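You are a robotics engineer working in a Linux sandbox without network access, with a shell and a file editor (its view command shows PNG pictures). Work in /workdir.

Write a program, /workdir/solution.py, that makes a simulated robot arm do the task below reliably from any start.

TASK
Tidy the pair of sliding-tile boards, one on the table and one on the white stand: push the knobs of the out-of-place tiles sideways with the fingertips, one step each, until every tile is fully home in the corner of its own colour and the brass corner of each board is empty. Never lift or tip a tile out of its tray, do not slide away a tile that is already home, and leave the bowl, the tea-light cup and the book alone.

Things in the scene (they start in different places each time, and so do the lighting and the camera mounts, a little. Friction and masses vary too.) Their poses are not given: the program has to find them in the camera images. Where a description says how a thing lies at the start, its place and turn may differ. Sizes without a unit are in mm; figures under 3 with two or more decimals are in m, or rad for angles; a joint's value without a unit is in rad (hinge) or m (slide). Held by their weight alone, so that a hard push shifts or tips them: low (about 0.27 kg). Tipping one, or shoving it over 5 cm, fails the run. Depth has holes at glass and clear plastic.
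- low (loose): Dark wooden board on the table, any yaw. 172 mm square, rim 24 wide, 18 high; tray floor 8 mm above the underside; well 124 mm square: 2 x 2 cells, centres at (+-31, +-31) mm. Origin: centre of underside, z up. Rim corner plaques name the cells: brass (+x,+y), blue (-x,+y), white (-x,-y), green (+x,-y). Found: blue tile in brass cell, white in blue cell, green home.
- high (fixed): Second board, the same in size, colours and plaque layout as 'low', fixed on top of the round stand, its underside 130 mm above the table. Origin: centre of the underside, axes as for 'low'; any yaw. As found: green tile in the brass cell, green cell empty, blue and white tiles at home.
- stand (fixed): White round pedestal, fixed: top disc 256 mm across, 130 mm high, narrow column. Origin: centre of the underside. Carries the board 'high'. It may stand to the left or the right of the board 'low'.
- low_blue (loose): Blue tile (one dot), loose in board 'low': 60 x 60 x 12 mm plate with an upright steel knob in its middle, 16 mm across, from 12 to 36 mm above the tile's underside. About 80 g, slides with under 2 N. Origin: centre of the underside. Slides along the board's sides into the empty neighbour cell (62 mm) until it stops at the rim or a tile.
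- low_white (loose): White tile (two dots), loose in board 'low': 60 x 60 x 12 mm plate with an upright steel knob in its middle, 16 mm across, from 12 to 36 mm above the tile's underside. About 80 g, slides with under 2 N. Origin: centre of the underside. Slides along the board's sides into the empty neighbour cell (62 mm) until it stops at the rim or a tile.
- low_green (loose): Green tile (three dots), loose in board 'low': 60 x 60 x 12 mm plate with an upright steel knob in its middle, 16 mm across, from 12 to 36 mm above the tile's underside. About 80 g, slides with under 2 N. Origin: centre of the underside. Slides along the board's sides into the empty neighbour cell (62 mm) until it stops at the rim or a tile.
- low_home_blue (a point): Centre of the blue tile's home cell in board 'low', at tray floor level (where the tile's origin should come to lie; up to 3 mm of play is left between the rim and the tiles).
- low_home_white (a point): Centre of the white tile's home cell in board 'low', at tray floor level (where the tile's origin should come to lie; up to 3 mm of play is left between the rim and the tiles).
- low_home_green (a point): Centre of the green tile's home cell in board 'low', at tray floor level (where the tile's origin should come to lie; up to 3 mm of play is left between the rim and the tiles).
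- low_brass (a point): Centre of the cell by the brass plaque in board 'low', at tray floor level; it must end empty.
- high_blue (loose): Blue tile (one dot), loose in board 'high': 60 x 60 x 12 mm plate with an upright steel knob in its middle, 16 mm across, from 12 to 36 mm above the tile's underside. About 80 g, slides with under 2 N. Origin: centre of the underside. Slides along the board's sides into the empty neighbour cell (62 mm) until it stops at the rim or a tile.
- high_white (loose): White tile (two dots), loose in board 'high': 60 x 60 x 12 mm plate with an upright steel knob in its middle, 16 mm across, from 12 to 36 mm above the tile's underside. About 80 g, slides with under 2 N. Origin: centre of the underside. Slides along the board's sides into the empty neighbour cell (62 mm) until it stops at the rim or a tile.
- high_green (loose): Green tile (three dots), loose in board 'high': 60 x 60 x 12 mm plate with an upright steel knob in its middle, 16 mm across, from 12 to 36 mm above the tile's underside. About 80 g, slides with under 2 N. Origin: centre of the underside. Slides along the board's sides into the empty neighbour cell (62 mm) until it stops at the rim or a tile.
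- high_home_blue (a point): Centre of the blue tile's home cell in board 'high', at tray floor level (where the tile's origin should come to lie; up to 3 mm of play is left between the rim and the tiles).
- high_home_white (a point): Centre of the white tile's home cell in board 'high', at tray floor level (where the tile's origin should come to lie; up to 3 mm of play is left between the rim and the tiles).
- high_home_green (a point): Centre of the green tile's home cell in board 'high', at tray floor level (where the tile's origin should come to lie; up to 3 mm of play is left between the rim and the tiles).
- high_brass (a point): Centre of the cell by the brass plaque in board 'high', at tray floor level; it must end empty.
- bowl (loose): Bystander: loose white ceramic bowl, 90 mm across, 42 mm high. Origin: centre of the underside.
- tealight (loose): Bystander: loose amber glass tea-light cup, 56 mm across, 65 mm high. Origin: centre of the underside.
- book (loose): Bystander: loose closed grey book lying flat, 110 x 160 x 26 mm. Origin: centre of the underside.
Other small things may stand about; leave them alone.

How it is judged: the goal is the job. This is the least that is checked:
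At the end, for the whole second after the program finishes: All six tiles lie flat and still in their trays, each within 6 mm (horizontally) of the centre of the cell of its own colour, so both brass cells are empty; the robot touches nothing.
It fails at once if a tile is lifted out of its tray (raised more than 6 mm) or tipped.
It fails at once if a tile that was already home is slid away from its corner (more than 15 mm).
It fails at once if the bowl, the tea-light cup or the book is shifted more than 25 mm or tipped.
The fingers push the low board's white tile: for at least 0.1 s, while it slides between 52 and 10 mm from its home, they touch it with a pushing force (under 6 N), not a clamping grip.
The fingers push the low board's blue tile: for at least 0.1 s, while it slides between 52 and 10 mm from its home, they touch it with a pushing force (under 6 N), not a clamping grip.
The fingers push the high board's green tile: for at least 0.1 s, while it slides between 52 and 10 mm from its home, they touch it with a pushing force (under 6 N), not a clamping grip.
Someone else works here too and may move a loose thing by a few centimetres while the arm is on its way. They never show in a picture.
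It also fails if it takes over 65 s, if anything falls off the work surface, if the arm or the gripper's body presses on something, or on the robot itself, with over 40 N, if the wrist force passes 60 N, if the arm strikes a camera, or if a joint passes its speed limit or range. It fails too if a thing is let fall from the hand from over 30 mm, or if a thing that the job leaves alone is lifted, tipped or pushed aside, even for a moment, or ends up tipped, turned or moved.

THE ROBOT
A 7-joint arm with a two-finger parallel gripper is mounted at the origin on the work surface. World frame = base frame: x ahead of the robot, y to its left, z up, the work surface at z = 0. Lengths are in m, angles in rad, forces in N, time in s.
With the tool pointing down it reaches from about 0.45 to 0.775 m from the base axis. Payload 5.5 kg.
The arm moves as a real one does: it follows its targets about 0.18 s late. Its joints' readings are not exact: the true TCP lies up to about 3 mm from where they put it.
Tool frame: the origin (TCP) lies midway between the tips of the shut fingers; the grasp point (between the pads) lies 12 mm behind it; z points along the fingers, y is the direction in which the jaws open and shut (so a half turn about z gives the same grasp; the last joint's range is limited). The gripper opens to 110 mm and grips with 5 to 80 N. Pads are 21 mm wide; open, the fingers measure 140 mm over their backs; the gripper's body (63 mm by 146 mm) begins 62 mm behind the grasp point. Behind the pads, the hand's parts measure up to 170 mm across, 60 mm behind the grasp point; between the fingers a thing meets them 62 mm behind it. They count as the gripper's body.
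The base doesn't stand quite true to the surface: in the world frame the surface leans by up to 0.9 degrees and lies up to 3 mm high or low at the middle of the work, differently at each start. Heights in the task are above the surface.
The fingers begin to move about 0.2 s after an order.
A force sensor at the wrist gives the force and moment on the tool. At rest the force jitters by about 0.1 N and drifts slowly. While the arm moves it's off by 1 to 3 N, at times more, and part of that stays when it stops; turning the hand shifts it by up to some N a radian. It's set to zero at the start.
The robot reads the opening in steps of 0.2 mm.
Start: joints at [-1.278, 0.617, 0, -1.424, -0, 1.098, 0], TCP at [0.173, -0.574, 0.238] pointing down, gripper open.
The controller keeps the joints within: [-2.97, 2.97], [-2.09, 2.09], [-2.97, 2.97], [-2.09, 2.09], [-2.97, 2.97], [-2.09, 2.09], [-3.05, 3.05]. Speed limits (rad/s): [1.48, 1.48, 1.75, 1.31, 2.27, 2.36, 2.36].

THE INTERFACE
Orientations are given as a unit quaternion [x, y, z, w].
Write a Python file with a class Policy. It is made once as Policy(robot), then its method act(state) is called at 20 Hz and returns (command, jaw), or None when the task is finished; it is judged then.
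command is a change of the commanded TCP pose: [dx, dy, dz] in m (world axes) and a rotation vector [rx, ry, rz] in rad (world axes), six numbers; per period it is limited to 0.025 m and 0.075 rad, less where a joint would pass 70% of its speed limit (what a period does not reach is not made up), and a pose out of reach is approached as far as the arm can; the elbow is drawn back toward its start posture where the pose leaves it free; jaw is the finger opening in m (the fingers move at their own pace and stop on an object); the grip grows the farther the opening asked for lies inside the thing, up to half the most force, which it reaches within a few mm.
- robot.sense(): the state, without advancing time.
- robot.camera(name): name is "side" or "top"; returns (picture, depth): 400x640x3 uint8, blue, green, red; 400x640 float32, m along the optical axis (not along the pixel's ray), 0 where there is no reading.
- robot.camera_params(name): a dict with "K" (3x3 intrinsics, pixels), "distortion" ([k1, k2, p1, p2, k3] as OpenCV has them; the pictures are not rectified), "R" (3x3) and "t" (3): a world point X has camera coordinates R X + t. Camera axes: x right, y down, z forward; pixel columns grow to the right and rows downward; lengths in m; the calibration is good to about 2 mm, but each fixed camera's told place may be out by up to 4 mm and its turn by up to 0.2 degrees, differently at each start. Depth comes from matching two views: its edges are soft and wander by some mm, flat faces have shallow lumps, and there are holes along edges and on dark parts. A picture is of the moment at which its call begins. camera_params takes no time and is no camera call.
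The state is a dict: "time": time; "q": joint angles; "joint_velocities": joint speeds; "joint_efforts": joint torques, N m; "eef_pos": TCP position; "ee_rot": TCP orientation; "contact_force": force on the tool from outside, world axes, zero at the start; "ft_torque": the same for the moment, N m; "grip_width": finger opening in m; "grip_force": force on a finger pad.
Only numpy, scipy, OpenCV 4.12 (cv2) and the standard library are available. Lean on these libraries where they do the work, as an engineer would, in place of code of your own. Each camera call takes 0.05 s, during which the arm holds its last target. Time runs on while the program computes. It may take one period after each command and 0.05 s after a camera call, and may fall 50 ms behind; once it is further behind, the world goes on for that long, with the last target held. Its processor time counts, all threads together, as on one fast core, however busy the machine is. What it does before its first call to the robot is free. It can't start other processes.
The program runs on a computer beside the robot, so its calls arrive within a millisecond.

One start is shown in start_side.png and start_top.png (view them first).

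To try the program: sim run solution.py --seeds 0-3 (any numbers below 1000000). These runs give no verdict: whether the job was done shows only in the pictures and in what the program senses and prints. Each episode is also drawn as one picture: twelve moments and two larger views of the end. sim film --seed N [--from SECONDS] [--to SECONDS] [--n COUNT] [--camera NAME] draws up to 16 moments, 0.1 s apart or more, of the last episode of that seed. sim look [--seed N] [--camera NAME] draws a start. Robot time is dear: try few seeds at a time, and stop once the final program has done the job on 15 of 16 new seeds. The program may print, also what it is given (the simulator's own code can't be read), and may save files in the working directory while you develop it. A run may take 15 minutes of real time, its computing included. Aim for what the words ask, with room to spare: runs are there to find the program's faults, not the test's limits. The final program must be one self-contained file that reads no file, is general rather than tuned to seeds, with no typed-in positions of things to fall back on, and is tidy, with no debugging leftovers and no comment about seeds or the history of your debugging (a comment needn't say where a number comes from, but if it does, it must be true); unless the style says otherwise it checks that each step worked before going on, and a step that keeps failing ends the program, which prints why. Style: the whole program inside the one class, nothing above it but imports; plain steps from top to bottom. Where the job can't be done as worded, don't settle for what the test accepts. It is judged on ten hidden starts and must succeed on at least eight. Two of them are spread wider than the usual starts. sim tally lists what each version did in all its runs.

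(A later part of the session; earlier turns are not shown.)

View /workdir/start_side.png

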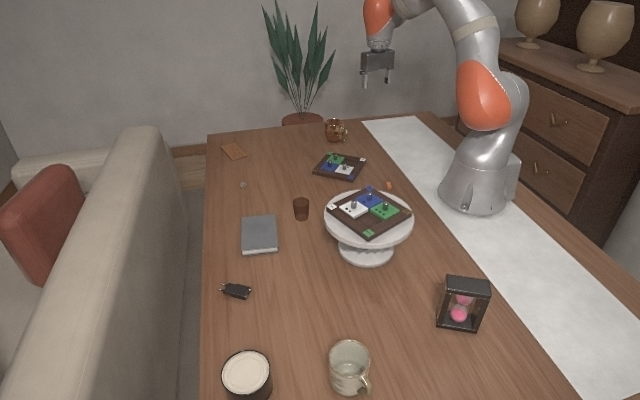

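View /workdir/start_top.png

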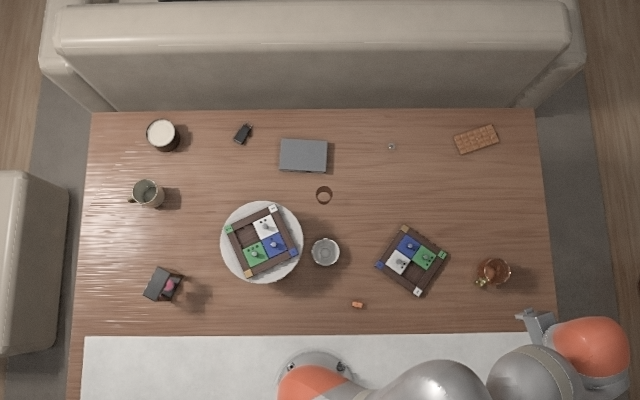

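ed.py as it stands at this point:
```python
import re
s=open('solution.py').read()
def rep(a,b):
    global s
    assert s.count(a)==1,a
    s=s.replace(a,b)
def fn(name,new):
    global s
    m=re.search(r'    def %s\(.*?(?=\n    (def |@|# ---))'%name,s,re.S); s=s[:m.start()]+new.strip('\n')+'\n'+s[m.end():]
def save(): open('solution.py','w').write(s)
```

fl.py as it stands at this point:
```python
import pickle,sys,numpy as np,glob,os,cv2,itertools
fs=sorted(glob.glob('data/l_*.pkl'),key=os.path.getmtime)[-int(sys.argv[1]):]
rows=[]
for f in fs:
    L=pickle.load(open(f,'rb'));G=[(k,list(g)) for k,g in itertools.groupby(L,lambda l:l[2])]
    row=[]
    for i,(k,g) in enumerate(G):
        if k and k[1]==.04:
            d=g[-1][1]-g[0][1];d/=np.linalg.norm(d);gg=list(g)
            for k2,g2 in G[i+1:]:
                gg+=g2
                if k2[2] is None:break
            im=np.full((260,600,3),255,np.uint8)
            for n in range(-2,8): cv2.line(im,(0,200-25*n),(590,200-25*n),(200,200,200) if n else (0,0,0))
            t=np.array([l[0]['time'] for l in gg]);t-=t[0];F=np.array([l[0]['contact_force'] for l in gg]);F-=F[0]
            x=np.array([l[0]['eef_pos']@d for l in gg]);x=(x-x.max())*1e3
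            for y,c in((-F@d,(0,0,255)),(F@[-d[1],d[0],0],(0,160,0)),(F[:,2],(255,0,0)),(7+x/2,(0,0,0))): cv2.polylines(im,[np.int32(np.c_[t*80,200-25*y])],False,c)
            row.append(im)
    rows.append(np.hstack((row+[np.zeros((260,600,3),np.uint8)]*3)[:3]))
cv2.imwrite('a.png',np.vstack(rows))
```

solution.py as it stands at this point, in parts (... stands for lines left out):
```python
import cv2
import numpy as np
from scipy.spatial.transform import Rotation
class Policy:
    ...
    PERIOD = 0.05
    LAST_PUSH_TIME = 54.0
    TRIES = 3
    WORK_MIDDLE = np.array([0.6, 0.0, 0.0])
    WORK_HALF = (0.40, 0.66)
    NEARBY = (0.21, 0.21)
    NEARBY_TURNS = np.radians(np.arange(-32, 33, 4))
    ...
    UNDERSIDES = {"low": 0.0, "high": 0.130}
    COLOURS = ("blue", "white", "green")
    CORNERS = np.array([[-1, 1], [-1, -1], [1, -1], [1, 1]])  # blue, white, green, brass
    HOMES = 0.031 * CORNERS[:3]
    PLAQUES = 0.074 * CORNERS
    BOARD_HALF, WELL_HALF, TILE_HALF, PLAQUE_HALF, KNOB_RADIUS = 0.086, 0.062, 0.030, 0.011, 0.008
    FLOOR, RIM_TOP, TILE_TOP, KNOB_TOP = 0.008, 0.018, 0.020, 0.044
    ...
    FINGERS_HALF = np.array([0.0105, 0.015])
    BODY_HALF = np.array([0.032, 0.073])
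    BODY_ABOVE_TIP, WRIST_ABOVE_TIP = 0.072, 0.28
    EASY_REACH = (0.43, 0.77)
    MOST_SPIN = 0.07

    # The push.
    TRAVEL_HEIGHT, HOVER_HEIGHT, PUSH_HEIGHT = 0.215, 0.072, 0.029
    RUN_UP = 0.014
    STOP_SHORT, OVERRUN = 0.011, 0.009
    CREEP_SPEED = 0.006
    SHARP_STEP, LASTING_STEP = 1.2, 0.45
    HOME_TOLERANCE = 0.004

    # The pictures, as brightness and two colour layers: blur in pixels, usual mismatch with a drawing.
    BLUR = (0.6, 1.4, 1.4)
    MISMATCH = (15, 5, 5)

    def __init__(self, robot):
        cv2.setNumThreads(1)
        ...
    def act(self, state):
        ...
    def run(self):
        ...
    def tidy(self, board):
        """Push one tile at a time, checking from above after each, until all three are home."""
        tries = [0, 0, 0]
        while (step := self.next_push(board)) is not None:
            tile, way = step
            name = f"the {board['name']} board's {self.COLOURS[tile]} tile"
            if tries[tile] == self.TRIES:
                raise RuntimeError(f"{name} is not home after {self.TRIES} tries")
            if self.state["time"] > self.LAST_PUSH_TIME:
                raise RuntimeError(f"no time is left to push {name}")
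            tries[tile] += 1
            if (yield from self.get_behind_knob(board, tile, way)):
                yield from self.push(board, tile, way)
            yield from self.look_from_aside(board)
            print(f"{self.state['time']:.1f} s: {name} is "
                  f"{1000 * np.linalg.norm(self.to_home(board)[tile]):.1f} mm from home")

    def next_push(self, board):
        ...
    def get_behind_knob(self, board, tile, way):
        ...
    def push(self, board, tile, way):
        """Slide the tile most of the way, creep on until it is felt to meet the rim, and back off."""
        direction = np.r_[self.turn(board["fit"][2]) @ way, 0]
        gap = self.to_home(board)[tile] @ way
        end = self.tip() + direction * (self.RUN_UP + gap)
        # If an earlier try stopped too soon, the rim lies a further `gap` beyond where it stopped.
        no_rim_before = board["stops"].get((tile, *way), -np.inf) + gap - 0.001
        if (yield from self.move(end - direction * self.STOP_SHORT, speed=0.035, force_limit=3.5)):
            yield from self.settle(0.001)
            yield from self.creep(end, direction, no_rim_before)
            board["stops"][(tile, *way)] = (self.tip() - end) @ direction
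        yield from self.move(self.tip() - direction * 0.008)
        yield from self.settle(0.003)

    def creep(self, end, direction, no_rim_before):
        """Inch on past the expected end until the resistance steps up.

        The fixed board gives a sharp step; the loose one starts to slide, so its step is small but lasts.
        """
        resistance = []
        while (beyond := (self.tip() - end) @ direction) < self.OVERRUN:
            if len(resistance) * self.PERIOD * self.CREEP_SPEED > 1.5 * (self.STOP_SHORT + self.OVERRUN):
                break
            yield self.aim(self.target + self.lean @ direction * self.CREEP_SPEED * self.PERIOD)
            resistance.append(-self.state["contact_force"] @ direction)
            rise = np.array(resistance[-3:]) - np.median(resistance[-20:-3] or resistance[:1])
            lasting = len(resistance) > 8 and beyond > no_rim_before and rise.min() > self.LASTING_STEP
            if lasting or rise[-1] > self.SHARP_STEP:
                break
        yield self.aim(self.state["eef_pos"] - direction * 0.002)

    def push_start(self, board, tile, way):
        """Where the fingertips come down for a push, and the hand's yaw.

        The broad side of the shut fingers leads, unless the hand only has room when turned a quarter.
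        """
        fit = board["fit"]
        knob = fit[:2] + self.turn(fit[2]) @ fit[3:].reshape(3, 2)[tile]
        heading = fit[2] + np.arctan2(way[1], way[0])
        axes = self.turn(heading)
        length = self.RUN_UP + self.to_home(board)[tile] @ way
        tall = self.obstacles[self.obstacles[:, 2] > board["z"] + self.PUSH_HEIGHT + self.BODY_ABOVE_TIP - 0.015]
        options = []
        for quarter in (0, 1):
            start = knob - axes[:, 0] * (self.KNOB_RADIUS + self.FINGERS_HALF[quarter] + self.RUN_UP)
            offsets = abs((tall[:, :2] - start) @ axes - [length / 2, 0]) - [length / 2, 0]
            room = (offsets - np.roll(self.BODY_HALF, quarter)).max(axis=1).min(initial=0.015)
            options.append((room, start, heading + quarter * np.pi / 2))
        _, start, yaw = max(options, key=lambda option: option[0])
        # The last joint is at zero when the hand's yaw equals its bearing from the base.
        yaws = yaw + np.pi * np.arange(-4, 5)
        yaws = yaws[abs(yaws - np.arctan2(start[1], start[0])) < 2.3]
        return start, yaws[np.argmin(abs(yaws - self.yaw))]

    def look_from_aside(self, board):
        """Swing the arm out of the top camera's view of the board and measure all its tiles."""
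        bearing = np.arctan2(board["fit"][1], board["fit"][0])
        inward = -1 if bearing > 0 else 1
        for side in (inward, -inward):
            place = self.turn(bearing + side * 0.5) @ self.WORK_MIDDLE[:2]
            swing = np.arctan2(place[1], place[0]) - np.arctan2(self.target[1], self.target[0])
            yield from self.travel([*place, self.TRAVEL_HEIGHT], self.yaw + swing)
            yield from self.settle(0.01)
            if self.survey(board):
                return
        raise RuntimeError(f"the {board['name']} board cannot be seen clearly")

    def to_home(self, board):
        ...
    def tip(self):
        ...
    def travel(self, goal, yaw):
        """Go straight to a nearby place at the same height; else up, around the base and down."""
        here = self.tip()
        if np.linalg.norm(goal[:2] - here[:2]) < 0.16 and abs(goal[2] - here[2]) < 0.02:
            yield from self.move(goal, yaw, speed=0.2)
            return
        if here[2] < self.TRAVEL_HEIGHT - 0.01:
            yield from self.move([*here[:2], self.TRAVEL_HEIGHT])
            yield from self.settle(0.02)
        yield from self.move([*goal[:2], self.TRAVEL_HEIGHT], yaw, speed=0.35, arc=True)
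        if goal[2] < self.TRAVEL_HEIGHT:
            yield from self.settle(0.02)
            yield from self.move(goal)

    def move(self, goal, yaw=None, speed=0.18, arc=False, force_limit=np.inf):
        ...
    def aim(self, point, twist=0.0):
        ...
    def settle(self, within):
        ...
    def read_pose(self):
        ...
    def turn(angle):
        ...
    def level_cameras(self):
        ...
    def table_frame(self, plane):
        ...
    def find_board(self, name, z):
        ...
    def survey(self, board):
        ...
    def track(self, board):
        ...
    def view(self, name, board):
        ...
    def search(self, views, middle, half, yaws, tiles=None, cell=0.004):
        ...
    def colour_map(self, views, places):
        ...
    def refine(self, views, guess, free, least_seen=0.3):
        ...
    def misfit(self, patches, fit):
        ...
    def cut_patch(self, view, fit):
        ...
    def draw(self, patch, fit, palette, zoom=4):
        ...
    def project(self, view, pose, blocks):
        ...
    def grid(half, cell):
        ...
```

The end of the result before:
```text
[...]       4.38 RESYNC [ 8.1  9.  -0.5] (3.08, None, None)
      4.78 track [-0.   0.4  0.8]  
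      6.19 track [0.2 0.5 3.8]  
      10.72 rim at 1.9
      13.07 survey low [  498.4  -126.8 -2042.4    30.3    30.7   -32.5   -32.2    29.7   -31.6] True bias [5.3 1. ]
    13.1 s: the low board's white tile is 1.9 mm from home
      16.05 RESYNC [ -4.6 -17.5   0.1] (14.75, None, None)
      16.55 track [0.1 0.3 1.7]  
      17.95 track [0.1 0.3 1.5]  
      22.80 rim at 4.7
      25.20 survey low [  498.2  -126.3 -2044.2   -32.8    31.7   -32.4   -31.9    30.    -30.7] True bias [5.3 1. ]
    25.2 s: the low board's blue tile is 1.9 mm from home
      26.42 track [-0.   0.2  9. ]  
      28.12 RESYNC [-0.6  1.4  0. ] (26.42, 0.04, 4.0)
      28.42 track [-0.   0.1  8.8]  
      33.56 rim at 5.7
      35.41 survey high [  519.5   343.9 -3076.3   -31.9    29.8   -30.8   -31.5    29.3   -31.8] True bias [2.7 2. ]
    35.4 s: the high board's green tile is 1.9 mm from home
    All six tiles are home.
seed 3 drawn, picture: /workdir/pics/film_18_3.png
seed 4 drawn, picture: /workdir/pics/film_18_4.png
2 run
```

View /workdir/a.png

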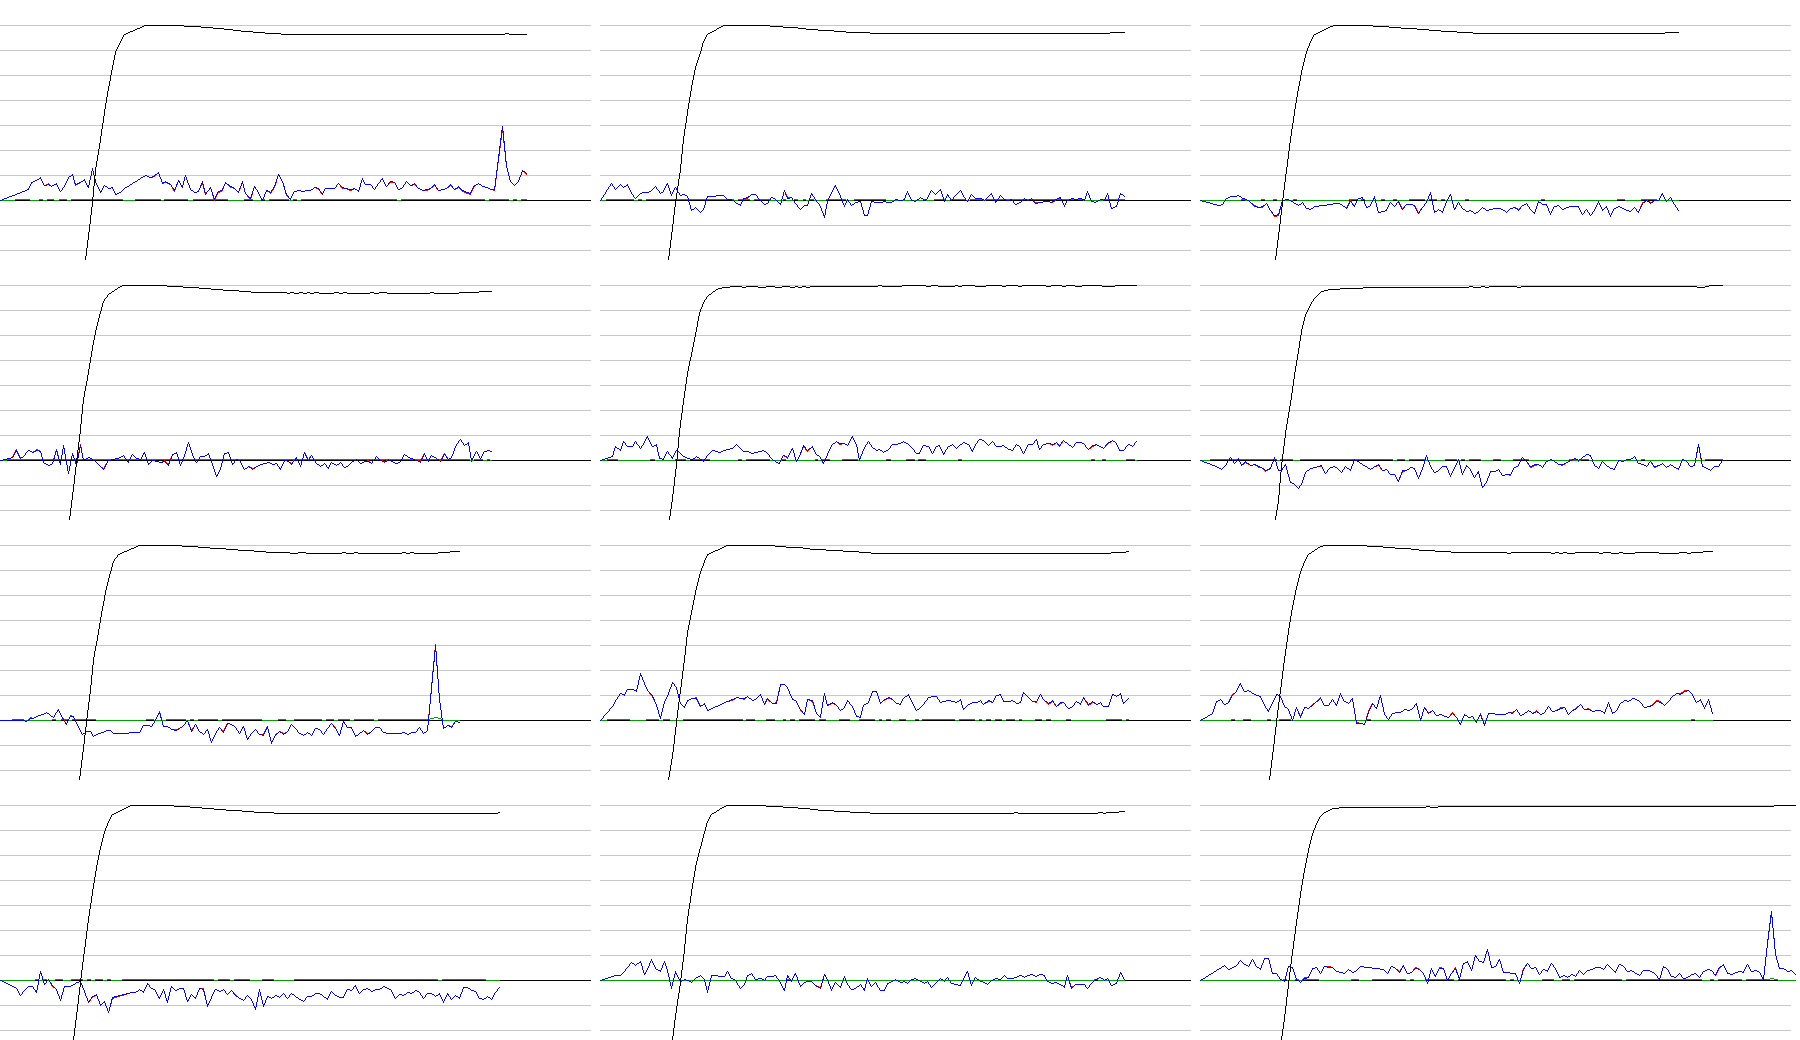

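```bash
cd /workdir; cat > e7.py <<'E'
from ed import *
rep("0.011, 0.009","0.009, 0.012")
rep("CREEP_SPEED = 0.006","CREEP_SPEED = 0.005")
rep("speed=0.35, arc","speed=0.28, arc")
save()
E
python3 e7.py; sed -i 's/k\[1\]==.04/k[1]==.035/' fl.py
cat solution.py dbg_tail.py - > injA.py <<'E'
B2=Policy
class Policy(B2):
    n=0
    def find_board(s,name,z):
        b=super().find_board(name,z)
        if name=='low': b['fit'][:3]+=[.03,-.025,.15]
        return b
    def creep(s,g,d,n):
        s.n+=1; s.OVERRUN=-.004 if s.n in(1,4) else B2.OVERRUN
        yield from super().creep(g,d,n)
E
cat solution.py dbg_tail.py - > injB.py <<'E'
B2=Policy
class Policy(B2):
    EASY_REACH=(.53,.56)
    def track(s,b):
        r=super().track(b)
        return (False,False) if b['name']=='low' else r
E
sed -i 's/for quarter in (0, 1)/for quarter in (1, 0)/' injB.py
sim run injA.py --seeds 5; sim run injB.py --seeds 1; python3 fl.py 2
```

View /workdir/a.png

```text
seed 5: ran (38.51 s, 1.01 s of it while the program computed)
  peaks (forces smoothed over 0.04 s; joint_speed as a share of its limit): {'wrist_N': 2.84, 'joint_speed': 0.48}
  printed:
      0.00 survey low [  486.4   313.1 -2860.3    31.1    31.7   -30.6    30.6    30.5   -30.3] True bias [0. 0.]
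      0.00 survey high [  439.4  -180.6 -1758.6   -31.9    31.    -31.9   -31.1    29.8    31.8] True bias [0. 0.]
      3.18 track [-0.1 -0.1 -0.8]  
      4.53 track [-0.1 -0.1 -1.4]  
      7.93 rim at -3.6
      9.98 survey high [  440.8  -180.2 -1758.6   -31.9    31.    -31.9   -31.1    29.8    31.8] False bias [2.8 0.8]
      12.24 survey high [  440.9  -180.1 -1757.4   -31.4    30.8   -32.1   -31.2    30.3   -27.7] True bias [2.8 0.8]
    12.2 s: the high board's green tile is 3.3 mm from home
      15.99 track [ -29.6   25.2 -145.2]  MOVED
      16.73 track [-0.  -0.1  0.9]  
      18.08 track [-0.1 -0.1  1.5]  
      22.86 rim at 2.8
      25.46 survey low [  486.6   314.  -2859.6    31.5    32.3   -30.6   -31.3    29.6   -30. ] True bias [0.8 0.6]
    25.5 s: the low board's white tile is 0.5 mm from home
      28.97 track [0.1 0.  1.8]  
      30.32 track [0.1 0.  1.7]  
      34.47 rim at -0.0
      36.97 survey low [  487.2   314.  -2856.8   -31.9    32.4   -30.4   -31.4    29.6   -30.3] True bias [0.8 0.6]
    37.0 s: the low board's blue tile is 1.7 mm from home
    All six tiles are home.
seed 5 drawn, picture: /workdir/pics/film_19_5.png
1 run
seed 1: ran (48.13 s, 1.48 s of it while the program computed)
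  peaks (forces smoothed over 0.04 s; joint_speed as a share of its limit): {'wrist_N': 2.82, 'joint_speed': 0.43}
  printed:
      0.00 survey low [ 474.4  156.2 -571.4   31.4   31.   -31.6   31.2   31.7  -30.6] True bias [0. 0.]
      0.00 survey high [ 462.3 -347.8 1748.   -30.6   30.9  -30.   -31.5   32.2   29.8] True bias [0. 0.]
      2.94 track [-0.1 -0.1 -0.1]  
      4.58 RESYNC [ 2.   1.5 -0. ] (2.94, 0.04, 4.0)
      4.93 track [-0.  -0.3  1.5]  
      10.01 rim at 4.0
      11.86 survey high [ 463.6 -350.2 1748.1  -30.8   31.4  -30.2  -31.3   31.4  -32.1] True bias [ 2.1 -5.2]
    11.9 s: the high board's green tile is 1.2 mm from home
      14.22 track [ 0.  -0.   0.2]  
      16.52 survey low [ 476.   152.5 -571.8   31.2   31.   -31.7   31.2   31.6  -30.5] True bias [ 3.1 -7.2]
      19.11 track [0.1 0.  1.4]  
      20.46 track [-0.4 -0.1  4.2]  
      25.68 rim at 5.1
      28.32 survey low [ 475.3  151.7 -568.6   31.2   31.7  -31.8  -31.4   31.7  -29.9] True bias [ 3.1 -7.2]
    28.3 s: the low board's white tile is 0.9 mm from home
      31.86 track [0.1 0.  3.4]  
      33.86 survey low [ 475.4  151.7 -568.2   31.2   31.7  -31.8  -31.5   31.7  -29.9] True bias [ 3.1 -7.2]
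      35.98 track [0.  0.  3.5]  
      37.42 track [0.3 0.2 8.5]  
      44.02 rim at 12.3
      46.67 survey low [ 466.9  158.6 -519.   -31.9   32.2  -31.4  -31.6   31.8  -29.4] True bias [ 3.1 -7.2]
    46.7 s: the low board's blue tile is 1.5 mm from home
    All six tiles are home.
seed 1 drawn, picture: /workdir/pics/film_20_1.png
1 run
```

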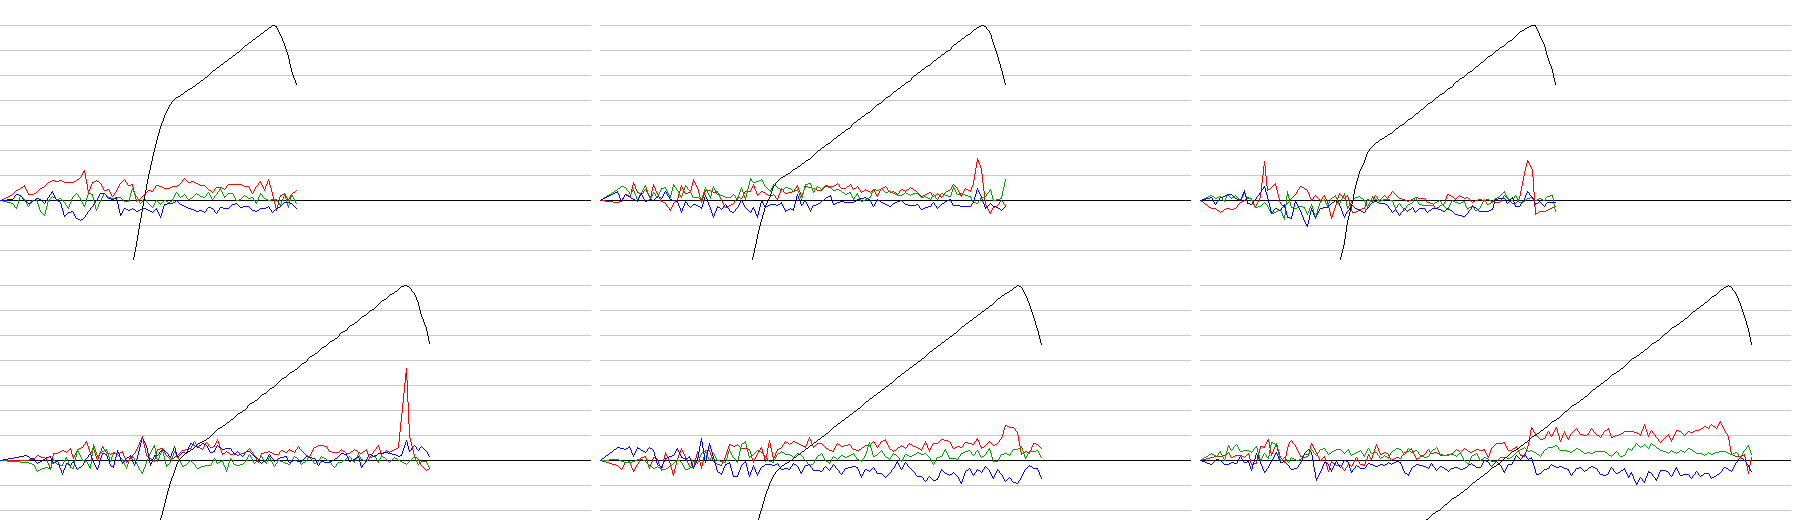

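```bash
cd /workdir; cat > det.py <<'E'
import pickle,sys,numpy as np,glob,os,itertools
np.set_printoptions(precision=2,suppress=True,linewidth=220)
for f in sorted(glob.glob('data/l_*.pkl'),key=os.path.getmtime):
    L=pickle.load(open(f,'rb'))
    for k,g in itertools.groupby(L,lambda l:l[2]):
        if k and k[1]==.035:
            g=list(g);d=g[-1][1]-g[0][1];d/=np.linalg.norm(d)
            st=np.diff([l[1]@d for l in g]);j=len(st)-2
            while abs(st[j]-st[-2])<1e-6:j-=1
            r=np.array([-l[0]['contact_force']@d for l in g[j+3:]])
            o=[]
            for w in(3,6,10):
                s=np.array([r[i-w:i].mean()-r[max(0,i-w-30):i-w].mean() for i in range(w+6,len(r)+1)])
                o+=[s[:-4].max(),s[-1]]
            print(len(r),np.array(o),r[-8:]-np.median(r))
print(r)
E
python3 det.py
```

```text
47 [0.27 0.88 0.25 0.52 0.19 0.35] [-0.07  0.15 -0.01  0.22  0.2   0.94  0.88  0.9 ]
48 [0.24 0.68 0.22 0.44 0.17 0.35] [0.32 0.03 0.12 0.34 0.03 0.43 0.1  1.51]
42 [0.15 0.57 0.08 0.34 0.05 0.21] [-0.01  0.02  0.28  0.08 -0.14 -0.1   0.33  1.4 ]
34 [0.29 1.75 0.22 0.91 0.13 0.68] [ 0.39  0.22 -0.07  0.1   0.2   0.31  0.85  4.12]
54 [0.36 0.92 0.27 0.63 0.28 0.39] [ 0.14 -0.01  0.14  0.26  0.54  1.13  0.83  0.98]
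53 [0.26 0.99 0.19 0.53 0.16 0.24] [-0.14 -0.19  0.06 -0.   -0.09  1.02  1.    0.72]
46 [0.23 0.88 0.21 0.38 0.2  0.14] [ 0.02 -0.18 -0.13 -0.18 -0.03  0.62  0.91  1.1 ]
55 [ 0.25  0.43  0.16  0.15  0.15 -0.07] [-0.19 -0.43 -0.27  0.01 -0.08 -0.03  0.05  1.19]
59 [0.33 1.03 0.27 0.56 0.26 0.29] [-0.25 -0.25  0.08  0.02  0.11  0.1  -0.14  3.14]
24 [ 0.05  0.08  0.02 -0.04 -0.08 -0.01] [ 0.03 -0.05 -0.06 -0.32 -0.02  0.15 -0.18  0.22]
50 [0.18 0.54 0.15 0.25 0.16 0.13] [ 0.01  0.2   0.06 -0.27  0.04 -0.06  0.26  1.25]
39 [0.11 0.92 0.1  0.4  0.04 0.2 ] [-0.14  0.14  0.02 -0.18 -0.19  0.03  1.03  1.55]
55 [0.21 0.51 0.12 0.23 0.05 0.16] [ 0.03  0.23 -0.14  0.03 -0.05  0.06  0.14  1.33]
59 [0.24 0.71 0.16 0.41 0.13 0.29] [-0.    0.15 -0.03  0.08  0.25  0.77  0.7   0.7 ]
88 [0.68 0.25 0.65 0.28 0.65 0.23] [0.36 0.4  0.49 0.43 0.56 0.44 0.69 0.36]
[-4.51 -4.89 -4.82 -4.88 -5.12 -5.03 -5.07 -4.81 -4.79 -4.66 -5.1  -4.99 -4.9  -4.71 -4.87 -4.83 -4.95 -4.92 -4.89 -4.89 -4.69 -4.81 -4.64 -4.78 -4.8  -4.68 -4.74 -4.7  -5.   -4.65 -4.46 -4.44 -4.4  -4.72 -4.72 -4.57
 -4.92 -4.98 -4.51 -3.83 -4.14 -4.31 -4.26 -3.98 -4.16 -3.82 -4.36 -3.97 -4.29 -4.05 -3.84 -4.1  -4.12 -4.11 -3.87 -4.09 -4.21 -3.96 -3.84 -4.2  -4.13 -4.11 -3.97 -3.97 -3.99 -4.02 -4.15 -3.7  -4.16 -3.92 -4.21 -4.43
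 -4.26 -4.11 -4.36 -3.93 -3.97 -4.12 -3.98 -4.01 -3.92 -3.88 -3.79 -3.85 -3.71 -3.84 -3.59 -3.92]
```

```bash
cd /workdir; cat > e8.py <<'E'
from ed import *
fn('creep','''
    def creep(self, end, direction, no_rim_before):
        """Inch on past the expected end until the resistance steps up.

        The fixed board gives a sharp step; the loose one starts to slide, so its step is small but lasts.
        """
        stride = self.CREEP_SPEED * self.PERIOD
        resistance = []
        for _ in range(round((self.STOP_SHORT + self.OVERRUN) / stride)):
            yield self.aim(self.target + self.lean @ direction * stride)
            resistance.append(-self.state["contact_force"] @ direction)
            rise = np.array(resistance[-4:]) - np.mean(resistance[-34:-4] or resistance[:1])
            may_be_rim = len(resistance) > 9 and (self.tip() - end) @ direction > no_rim_before
            if rise[-1] > self.SHARP_STEP or (may_be_rim and rise.mean() > self.LASTING_STEP):
                break
        yield self.aim(self.state["eef_pos"] - direction * 0.002)
''')
rep('''        while (step := self.next_push(board)) is not None:
''','''        step = self.next_push(board)
        while step is not None:
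''')
rep('''            print(f"{self.state['time']:.1f} s: {name} is "
                  f"{1000 * np.linalg.norm(self.to_home(board)[tile]):.1f} mm from home")
''','''            gap = self.to_home(board)[tile]
            print(f"{self.state['time']:.1f} s: {name} is {1000 * np.linalg.norm(gap):.1f} mm from home")
            stopped_short = tries[tile] == 1 and gap @ way > self.SHORT_TOLERANCE
            if not stopped_short:
                step = self.next_push(board)
''')
rep("    HOME_TOLERANCE = 0.004\n","    HOME_TOLERANCE, SHORT_TOLERANCE = 0.0045, 0.0018\n")
rep("side * 0.5)","side * 0.62)")
save()
E
grep -q SHORT_TOL solution.py || python3 e8.py
cat solution.py dbg_tail.py - > injA.py <<'E'
B2=Policy
class Policy(B2):
    n=0
    def creep(s,g,d,n):
        s.n+=1; s.OVERRUN=-.003 if s.n in(1,3) else B2.OVERRUN
        yield from super().creep(g,d,n)
E
cat solution.py dbg_tail.py > dbg.py
sim run injA.py --seeds 5; sim run dbg.py --seeds 10-15; python3 fl.py 6
```

View /workdir/a.png

```text
seed 5: ran (51.38 s, 1.08 s of it while the program computed)
  peaks (forces smoothed over 0.04 s; joint_speed as a share of its limit): {'wrist_N': 3.64, 'joint_speed': 0.69}
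  printed:
      0.00 survey low [  486.4   313.1 -2860.4    31.     31.6   -30.7    30.6    30.5   -30.3] True bias [0. 0.]
      0.00 survey high [  439.4  -180.6 -1758.7   -31.9    30.9   -31.9   -31.1    29.8    31.8] True bias [0. 0.]
      3.05 track [-0.1 -0.1 -0.7]  
      4.40 track [-0.1 -0.1 -1.1]  
      7.80 rim at -3.6
      10.05 survey high [  440.1  -179.7 -1753.5   -30.3    31.8   -30.8   -29.7    30.5   -26.8] True bias [2.8 0.7]
    10.1 s: the high board's green tile is 4.3 mm from home
      11.85 track [ 0.2 -0.1 -4.5]  
      13.20 track [ 0.1 -0.1 -5.7]  
      15.75 rim at -0.4
      18.00 survey high [  440.3  -179.7 -1755.4   -30.3    31.9   -30.7   -30.1    30.3   -30.4] True bias [2.8 0.7]
    18.0 s: the high board's green tile is 0.9 mm from home
      20.62 track [0.2 0.  3.9]  
      22.02 track [ 0.2 -0.   4.3]  
      25.43 rim at -3.6
      28.23 survey low [  486.8   313.4 -2862.2    31.6    31.7   -30.8   -25.3    30.    -30.2] True bias [0.8 0.5]
    28.2 s: the low board's white tile is 5.7 mm from home
      30.75 track [0.1 0.4 3.8]  
      32.27 track [0.1 0.2 3.7]  
      35.73 rim at 3.3
      38.58 survey low [  486.5   314.  -2859.9    31.1    32.1   -30.8   -31.3    29.4   -30.2] True bias [0.8 0.5]
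    38.6 s: the low board's white tile is 0.4 mm from home
      41.35 RESYNC [-3.2  5.4 -0. ] (40.05, None, None)
      41.70 track [0.1 0.2 3.1]  
      43.05 track [0.1 0.2 2.9]  
      47.20 rim at -0.0
      49.90 survey low [  487.1   314.  -2856.9   -31.9    32.5   -30.7   -31.5    30.2   -30.2] True bias [0.8 0.5]
    49.9 s: the low board's blue tile is 1.7 mm from home
    All six tiles are home.
seed 5 drawn, picture: /workdir/pics/film_21_5.png
1 run
seed 10: ran (36.83 s, 0.97 s of it while the program computed)
  peaks (forces smoothed over 0.04 s; joint_speed as a share of its limit): {'wrist_N': 2.42, 'joint_speed': 0.69}
  printed:
      0.00 survey low [ 587.1 -240.1 2143.1   31.5   31.1  -31.8   31.3   31.9  -31.3] True bias [0. 0.]
      0.00 survey high [  615.6   224.4 -1728.6   -31.9    31.1   -31.3   -31.4    30.2    31. ] True bias [0. 0.]
      4.03 RESYNC [ 4.4  3.2 -0.4] (2.73, None, None)
      4.33 track [-0.1  0.  -1.1]  
      5.76 track [ 0.   0.  -1.3]  
      10.56 rim at 2.8
      13.51 survey low [ 587.8 -237.7 2142.7   32.3   31.6  -31.7  -32.4   32.6  -31.4] True bias [0.3 5.2]
    13.5 s: the low board's white tile is 1.6 mm from home
      16.32 RESYNC [-0.8 -4.1 -0. ] (15.02, None, None)
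      16.62 track [-0.2 -0.1  3.1]  
      17.97 track [-0.1 -0.   3.8]  
      22.73 rim at 2.5
      25.68 survey low [ 588.6 -238.  2143.8  -30.6   32.4  -31.1  -31.8   33.1  -30.6] True bias [0.3 5.2]
    25.7 s: the low board's blue tile is 1.5 mm from home
      26.90 RESYNC [ 4.9  2.6 -0.7] (25.68, 0.2, None)
      27.20 track [-0.   0.1 -0.8]  
      28.55 track [-0.   0.  -1.3]  
      33.20 rim at 2.4
      35.35 survey high [  614.9   227.5 -1728.9   -31.9    31.2   -31.1   -31.3    28.7   -32.1] True bias [-1.1  6.5]
    35.4 s: the high board's green tile is 2.5 mm from home
    All six tiles are home.
seed 11: ran (36.13 s, 0.92 s of it while the program computed)
  peaks (forces smoothed over 0.04 s; joint_speed as a share of its limit): {'wrist_N': 3.7, 'joint_speed': 0.68}
  printed:
      0.00 survey low [  460.9  -295.5 -2322.2    30.4    30.1   -31.     31.     30.5   -31.9] True bias [0. 0.]
      0.00 survey high [  459.1   130.7 -1933.9   -31.8    30.8   -31.5   -31.1    31.1    30.6] True bias [0. 0.]
      3.70 track [-0.4  0.  -6.8]  
      5.12 track [ 0.1  0.3 -3.4]  
      9.93 rim at 2.8
      12.57 survey low [  464.8  -294.7 -2320.9    30.2    29.5   -30.6   -32.6    31.1   -31.6] True bias [8.5 0.5]
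    12.6 s: the low board's white tile is 1.7 mm from home
      15.28 track [0.  0.1 0.4]  
      16.62 track [-0.   0.1 -0.1]  
      21.68 rim at 4.8
      24.48 survey low [  465.6  -294.2 -2319.6   -32.2    30.    -31.1   -32.9    30.5   -31.5] True bias [8.5 0.5]
    24.5 s: the low board's blue tile is 1.6 mm from home
      26.59 track [ 0.1 -0.1 -3.7]  
      27.94 track [ 0.1 -0.1 -2.9]  
      32.59 rim at 2.4
      34.64 survey high [  463.4   131.  -1934.5   -30.9    30.6   -31.    -31.2    31.6   -32. ] True bias [8.4 0.1]
    34.6 s: the high board's green tile is 1.2 mm from home
    All six tiles are home.
seed 12: ran (36.83 s, 1.68 s of it while the program computed)
  peaks (forces smoothed over 0.04 s; joint_speed as a share of its limit): {'wrist_N': 5.34, 'joint_speed': 0.69}
  printed:
      0.00 survey low [  611.7   267.1 -2416.6    29.3    30.5   -31.8    30.8    30.4   -31.4] True bias [0. 0.]
      0.00 survey high [ 616.5 -248.9 1799.7  -30.6   29.2  -30.8  -31.9   31.3   29.9] True bias [0. 0.]
      3.60 track [ 0.1 -0.1 -2. ]  
      5.14 track [ 0.1  0.  -2.9]  
      9.57 rim at 0.6
      11.72 survey high [ 618.4 -249.  1798.7  -30.1   29.2  -30.8  -31.7   31.3  -32.6] True bias [ 3.5 -0.4]
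    11.7 s: the high board's green tile is 1.6 mm from home
      14.57 track [0.1 0.1 0.7]  
      15.92 track [0.2 0.  1.6]  
      20.77 rim at 3.5
      23.82 survey low [  611.9   268.2 -2416.2    29.6    30.7   -31.7   -31.7    29.9   -31.4] True bias [0.6 0.6]
    23.8 s: the low board's white tile is 1.0 mm from home
      26.58 RESYNC [-0.   4.  -0.1] (25.28, None, None)
      26.88 track [-0.  -0.1  4. ]  
      28.32 track [-0.1 -0.1  3.1]  
      32.43 rim at -0.2
      35.28 survey low [  613.    269.2 -2413.7   -31.4    30.9   -30.9   -31.8    31.7   -31.3] True bias [0.6 0.6]
    35.3 s: the low board's blue tile is 0.4 mm from home
    All six tiles are home.
seed 13: ran (35.75 s, 1.3 s of it while the program computed)
  peaks (forces smoothed over 0.04 s; joint_speed as a share of its limit): {'wrist_N': 5.86, 'joint_speed': 0.7}
  printed:
      0.00 survey low [  540.9   139.9 -3126.9    31.2    30.7   -30.5    30.3    31.2   -31.5] True bias [0. 0.]
      0.00 survey high [ 493.1 -313.3 2163.3  -30.3   30.2  -30.7  -31.4   31.3   30.9] True bias [0. 0.]
      3.33 RESYNC [ 9.4  9.9 -0.9] (2.63, None, None)
      3.73 track [ 0.2 -0.2  1.4]  
      5.17 track [ 0.2 -0.2  1.3]  
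      9.75 rim at 1.3
      11.80 survey high [ 490.6 -311.6 2164.5  -31.2   29.9  -31.4  -31.7   29.   -32.8] True bias [-3.9  2.3]
    11.8 s: the high board's green tile is 2.7 mm from home
      13.45 track [-0.1 -0.   2.7]  
      14.80 track [-0.1 -0.   2.7]  
      19.41 rim at 2.3
      22.26 survey low [  538.6   141.2 -3126.5    30.9    31.6   -31.1   -32.     31.4   -31.1] True bias [-4.7  0.7]
    22.3 s: the low board's white tile is 1.0 mm from home
      25.92 track [-0.3  0.   0.5]  
      27.32 track [-0.4 -0.1  1.7]  
      31.52 rim at -0.2
      34.22 survey low [  539.    141.  -3123.3   -31.9    31.6   -31.    -32.2    31.6   -31.3] True bias [-4.7  0.7]
    34.2 s: the low board's blue tile is 1.1 mm from home
    All six tiles are home.
seed 14: ran (35.31 s, 0.76 s of it while the program computed)
  peaks (forces smoothed over 0.04 s; joint_speed as a share of its limit): {'wrist_N': 5.69, 'joint_speed': 0.48}
  printed:
      0.00 survey low [ 478.7  330.6 1359.7   30.7   31.   -31.4   30.8   30.1  -30.8] True bias [0. 0.]
      0.00 survey high [  467.3  -115.4 -3101.9   -32.7    30.    -31.1   -31.2    30.5    30.7] True bias [0. 0.]
      3.21 track [ 0.  -0.   0.6]  
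      4.56 track [ 0.  -0.   0.7]  
      9.11 rim at 1.9
      11.26 survey high [  469.   -117.4 -3101.    -33.1    30.5   -31.4   -31.1    29.1   -31.9] True bias [ 4.2 -4.2]
    11.3 s: the high board's green tile is 2.1 mm from home
      13.22 track [ 0.1 -0.  -1.4]  
      14.57 track [ 0.   0.  -2.8]  
      18.87 rim at 0.5
      21.57 survey low [ 480.9  328.5 1361.3   30.5   31.1  -31.7  -31.9   30.5  -30.9] True bias [ 4.  -3.9]
    21.6 s: the low board's white tile is 1.1 mm from home
      25.07 track [ 0.  -0.1 -0.6]  
      26.43 track [ 0.1 -0.1 -0.4]  
      30.93 rim at 1.8
      33.77 survey low [ 480.7  327.6 1366.9  -32.2   30.8  -31.2  -31.7   30.6  -30.9] True bias [ 4.  -3.9]
    33.8 s: the low board's blue tile is 1.2 mm from home
    All six tiles are home.
seed 15: ran (34.18 s, 1.43 s of it while the program computed)
  peaks (forces smoothed over 0.04 s; joint_speed as a share of its limit): {'wrist_N': 5.62, 'joint_speed': 0.7}
  printed:
      0.00 survey low [ 461.6 -313.3 -970.7   31.4   31.   -31.2   32.    31.   -30.3] True bias [0. 0.]
      0.00 survey high [  468.8   200.6 -2510.7   -31.3    31.6   -30.9   -31.1    30.6    30.9] True bias [0. 0.]
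      4.20 RESYNC [ 7.4  7.6 -0.7] (2.9, None, None)
      4.60 track [-0.5 -0.6  5. ]  
      6.04 track [-1.1 -0.3 -1.6]  
      10.07 rim at -0.9
      12.82 survey low [ 460.5 -313.5 -965.8   31.4   30.7  -31.5  -31.5   30.9  -30.7] True bias [-1.9 -0.2]
    12.8 s: the low board's white tile is 0.7 mm from home
      15.50 track [-0.3 -0.1 -0.3]  
      16.96 track [-0.2  0.2  0.8]  
      20.82 rim at -1.7
      23.52 survey low [ 460.5 -312.9 -965.1  -31.9   30.8  -31.4  -31.7   31.   -30.7] True bias [-1.9 -0.2]
    23.5 s: the low board's blue tile is 0.9 mm from home
      24.83 track [-0.1 -0.1 -3. ]  
      26.23 track [-0.   0.  -1.3]  
      30.63 rim at 0.3
      32.68 survey high [  468.2   200.8 -2509.9   -31.     31.7   -30.6   -31.2    28.9   -31.6] True bias [-1.2  0.2]
    32.7 s: the high board's green tile is 2.2 mm from home
    All six tiles are home.
seed 10 drawn, picture: /workdir/pics/film_27_10.png
seed 11 drawn, picture: /workdir/pics/film_27_11.png
seed 12 drawn, picture: /workdir/pics/film_27_12.png
seed 13 drawn, picture: /workdir/pics/film_27_13.png
seed 14 drawn, picture: /workdir/pics/film_27_14.png
seed 15 drawn, picture: /workdir/pics/film_27_15.png
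6 run
```

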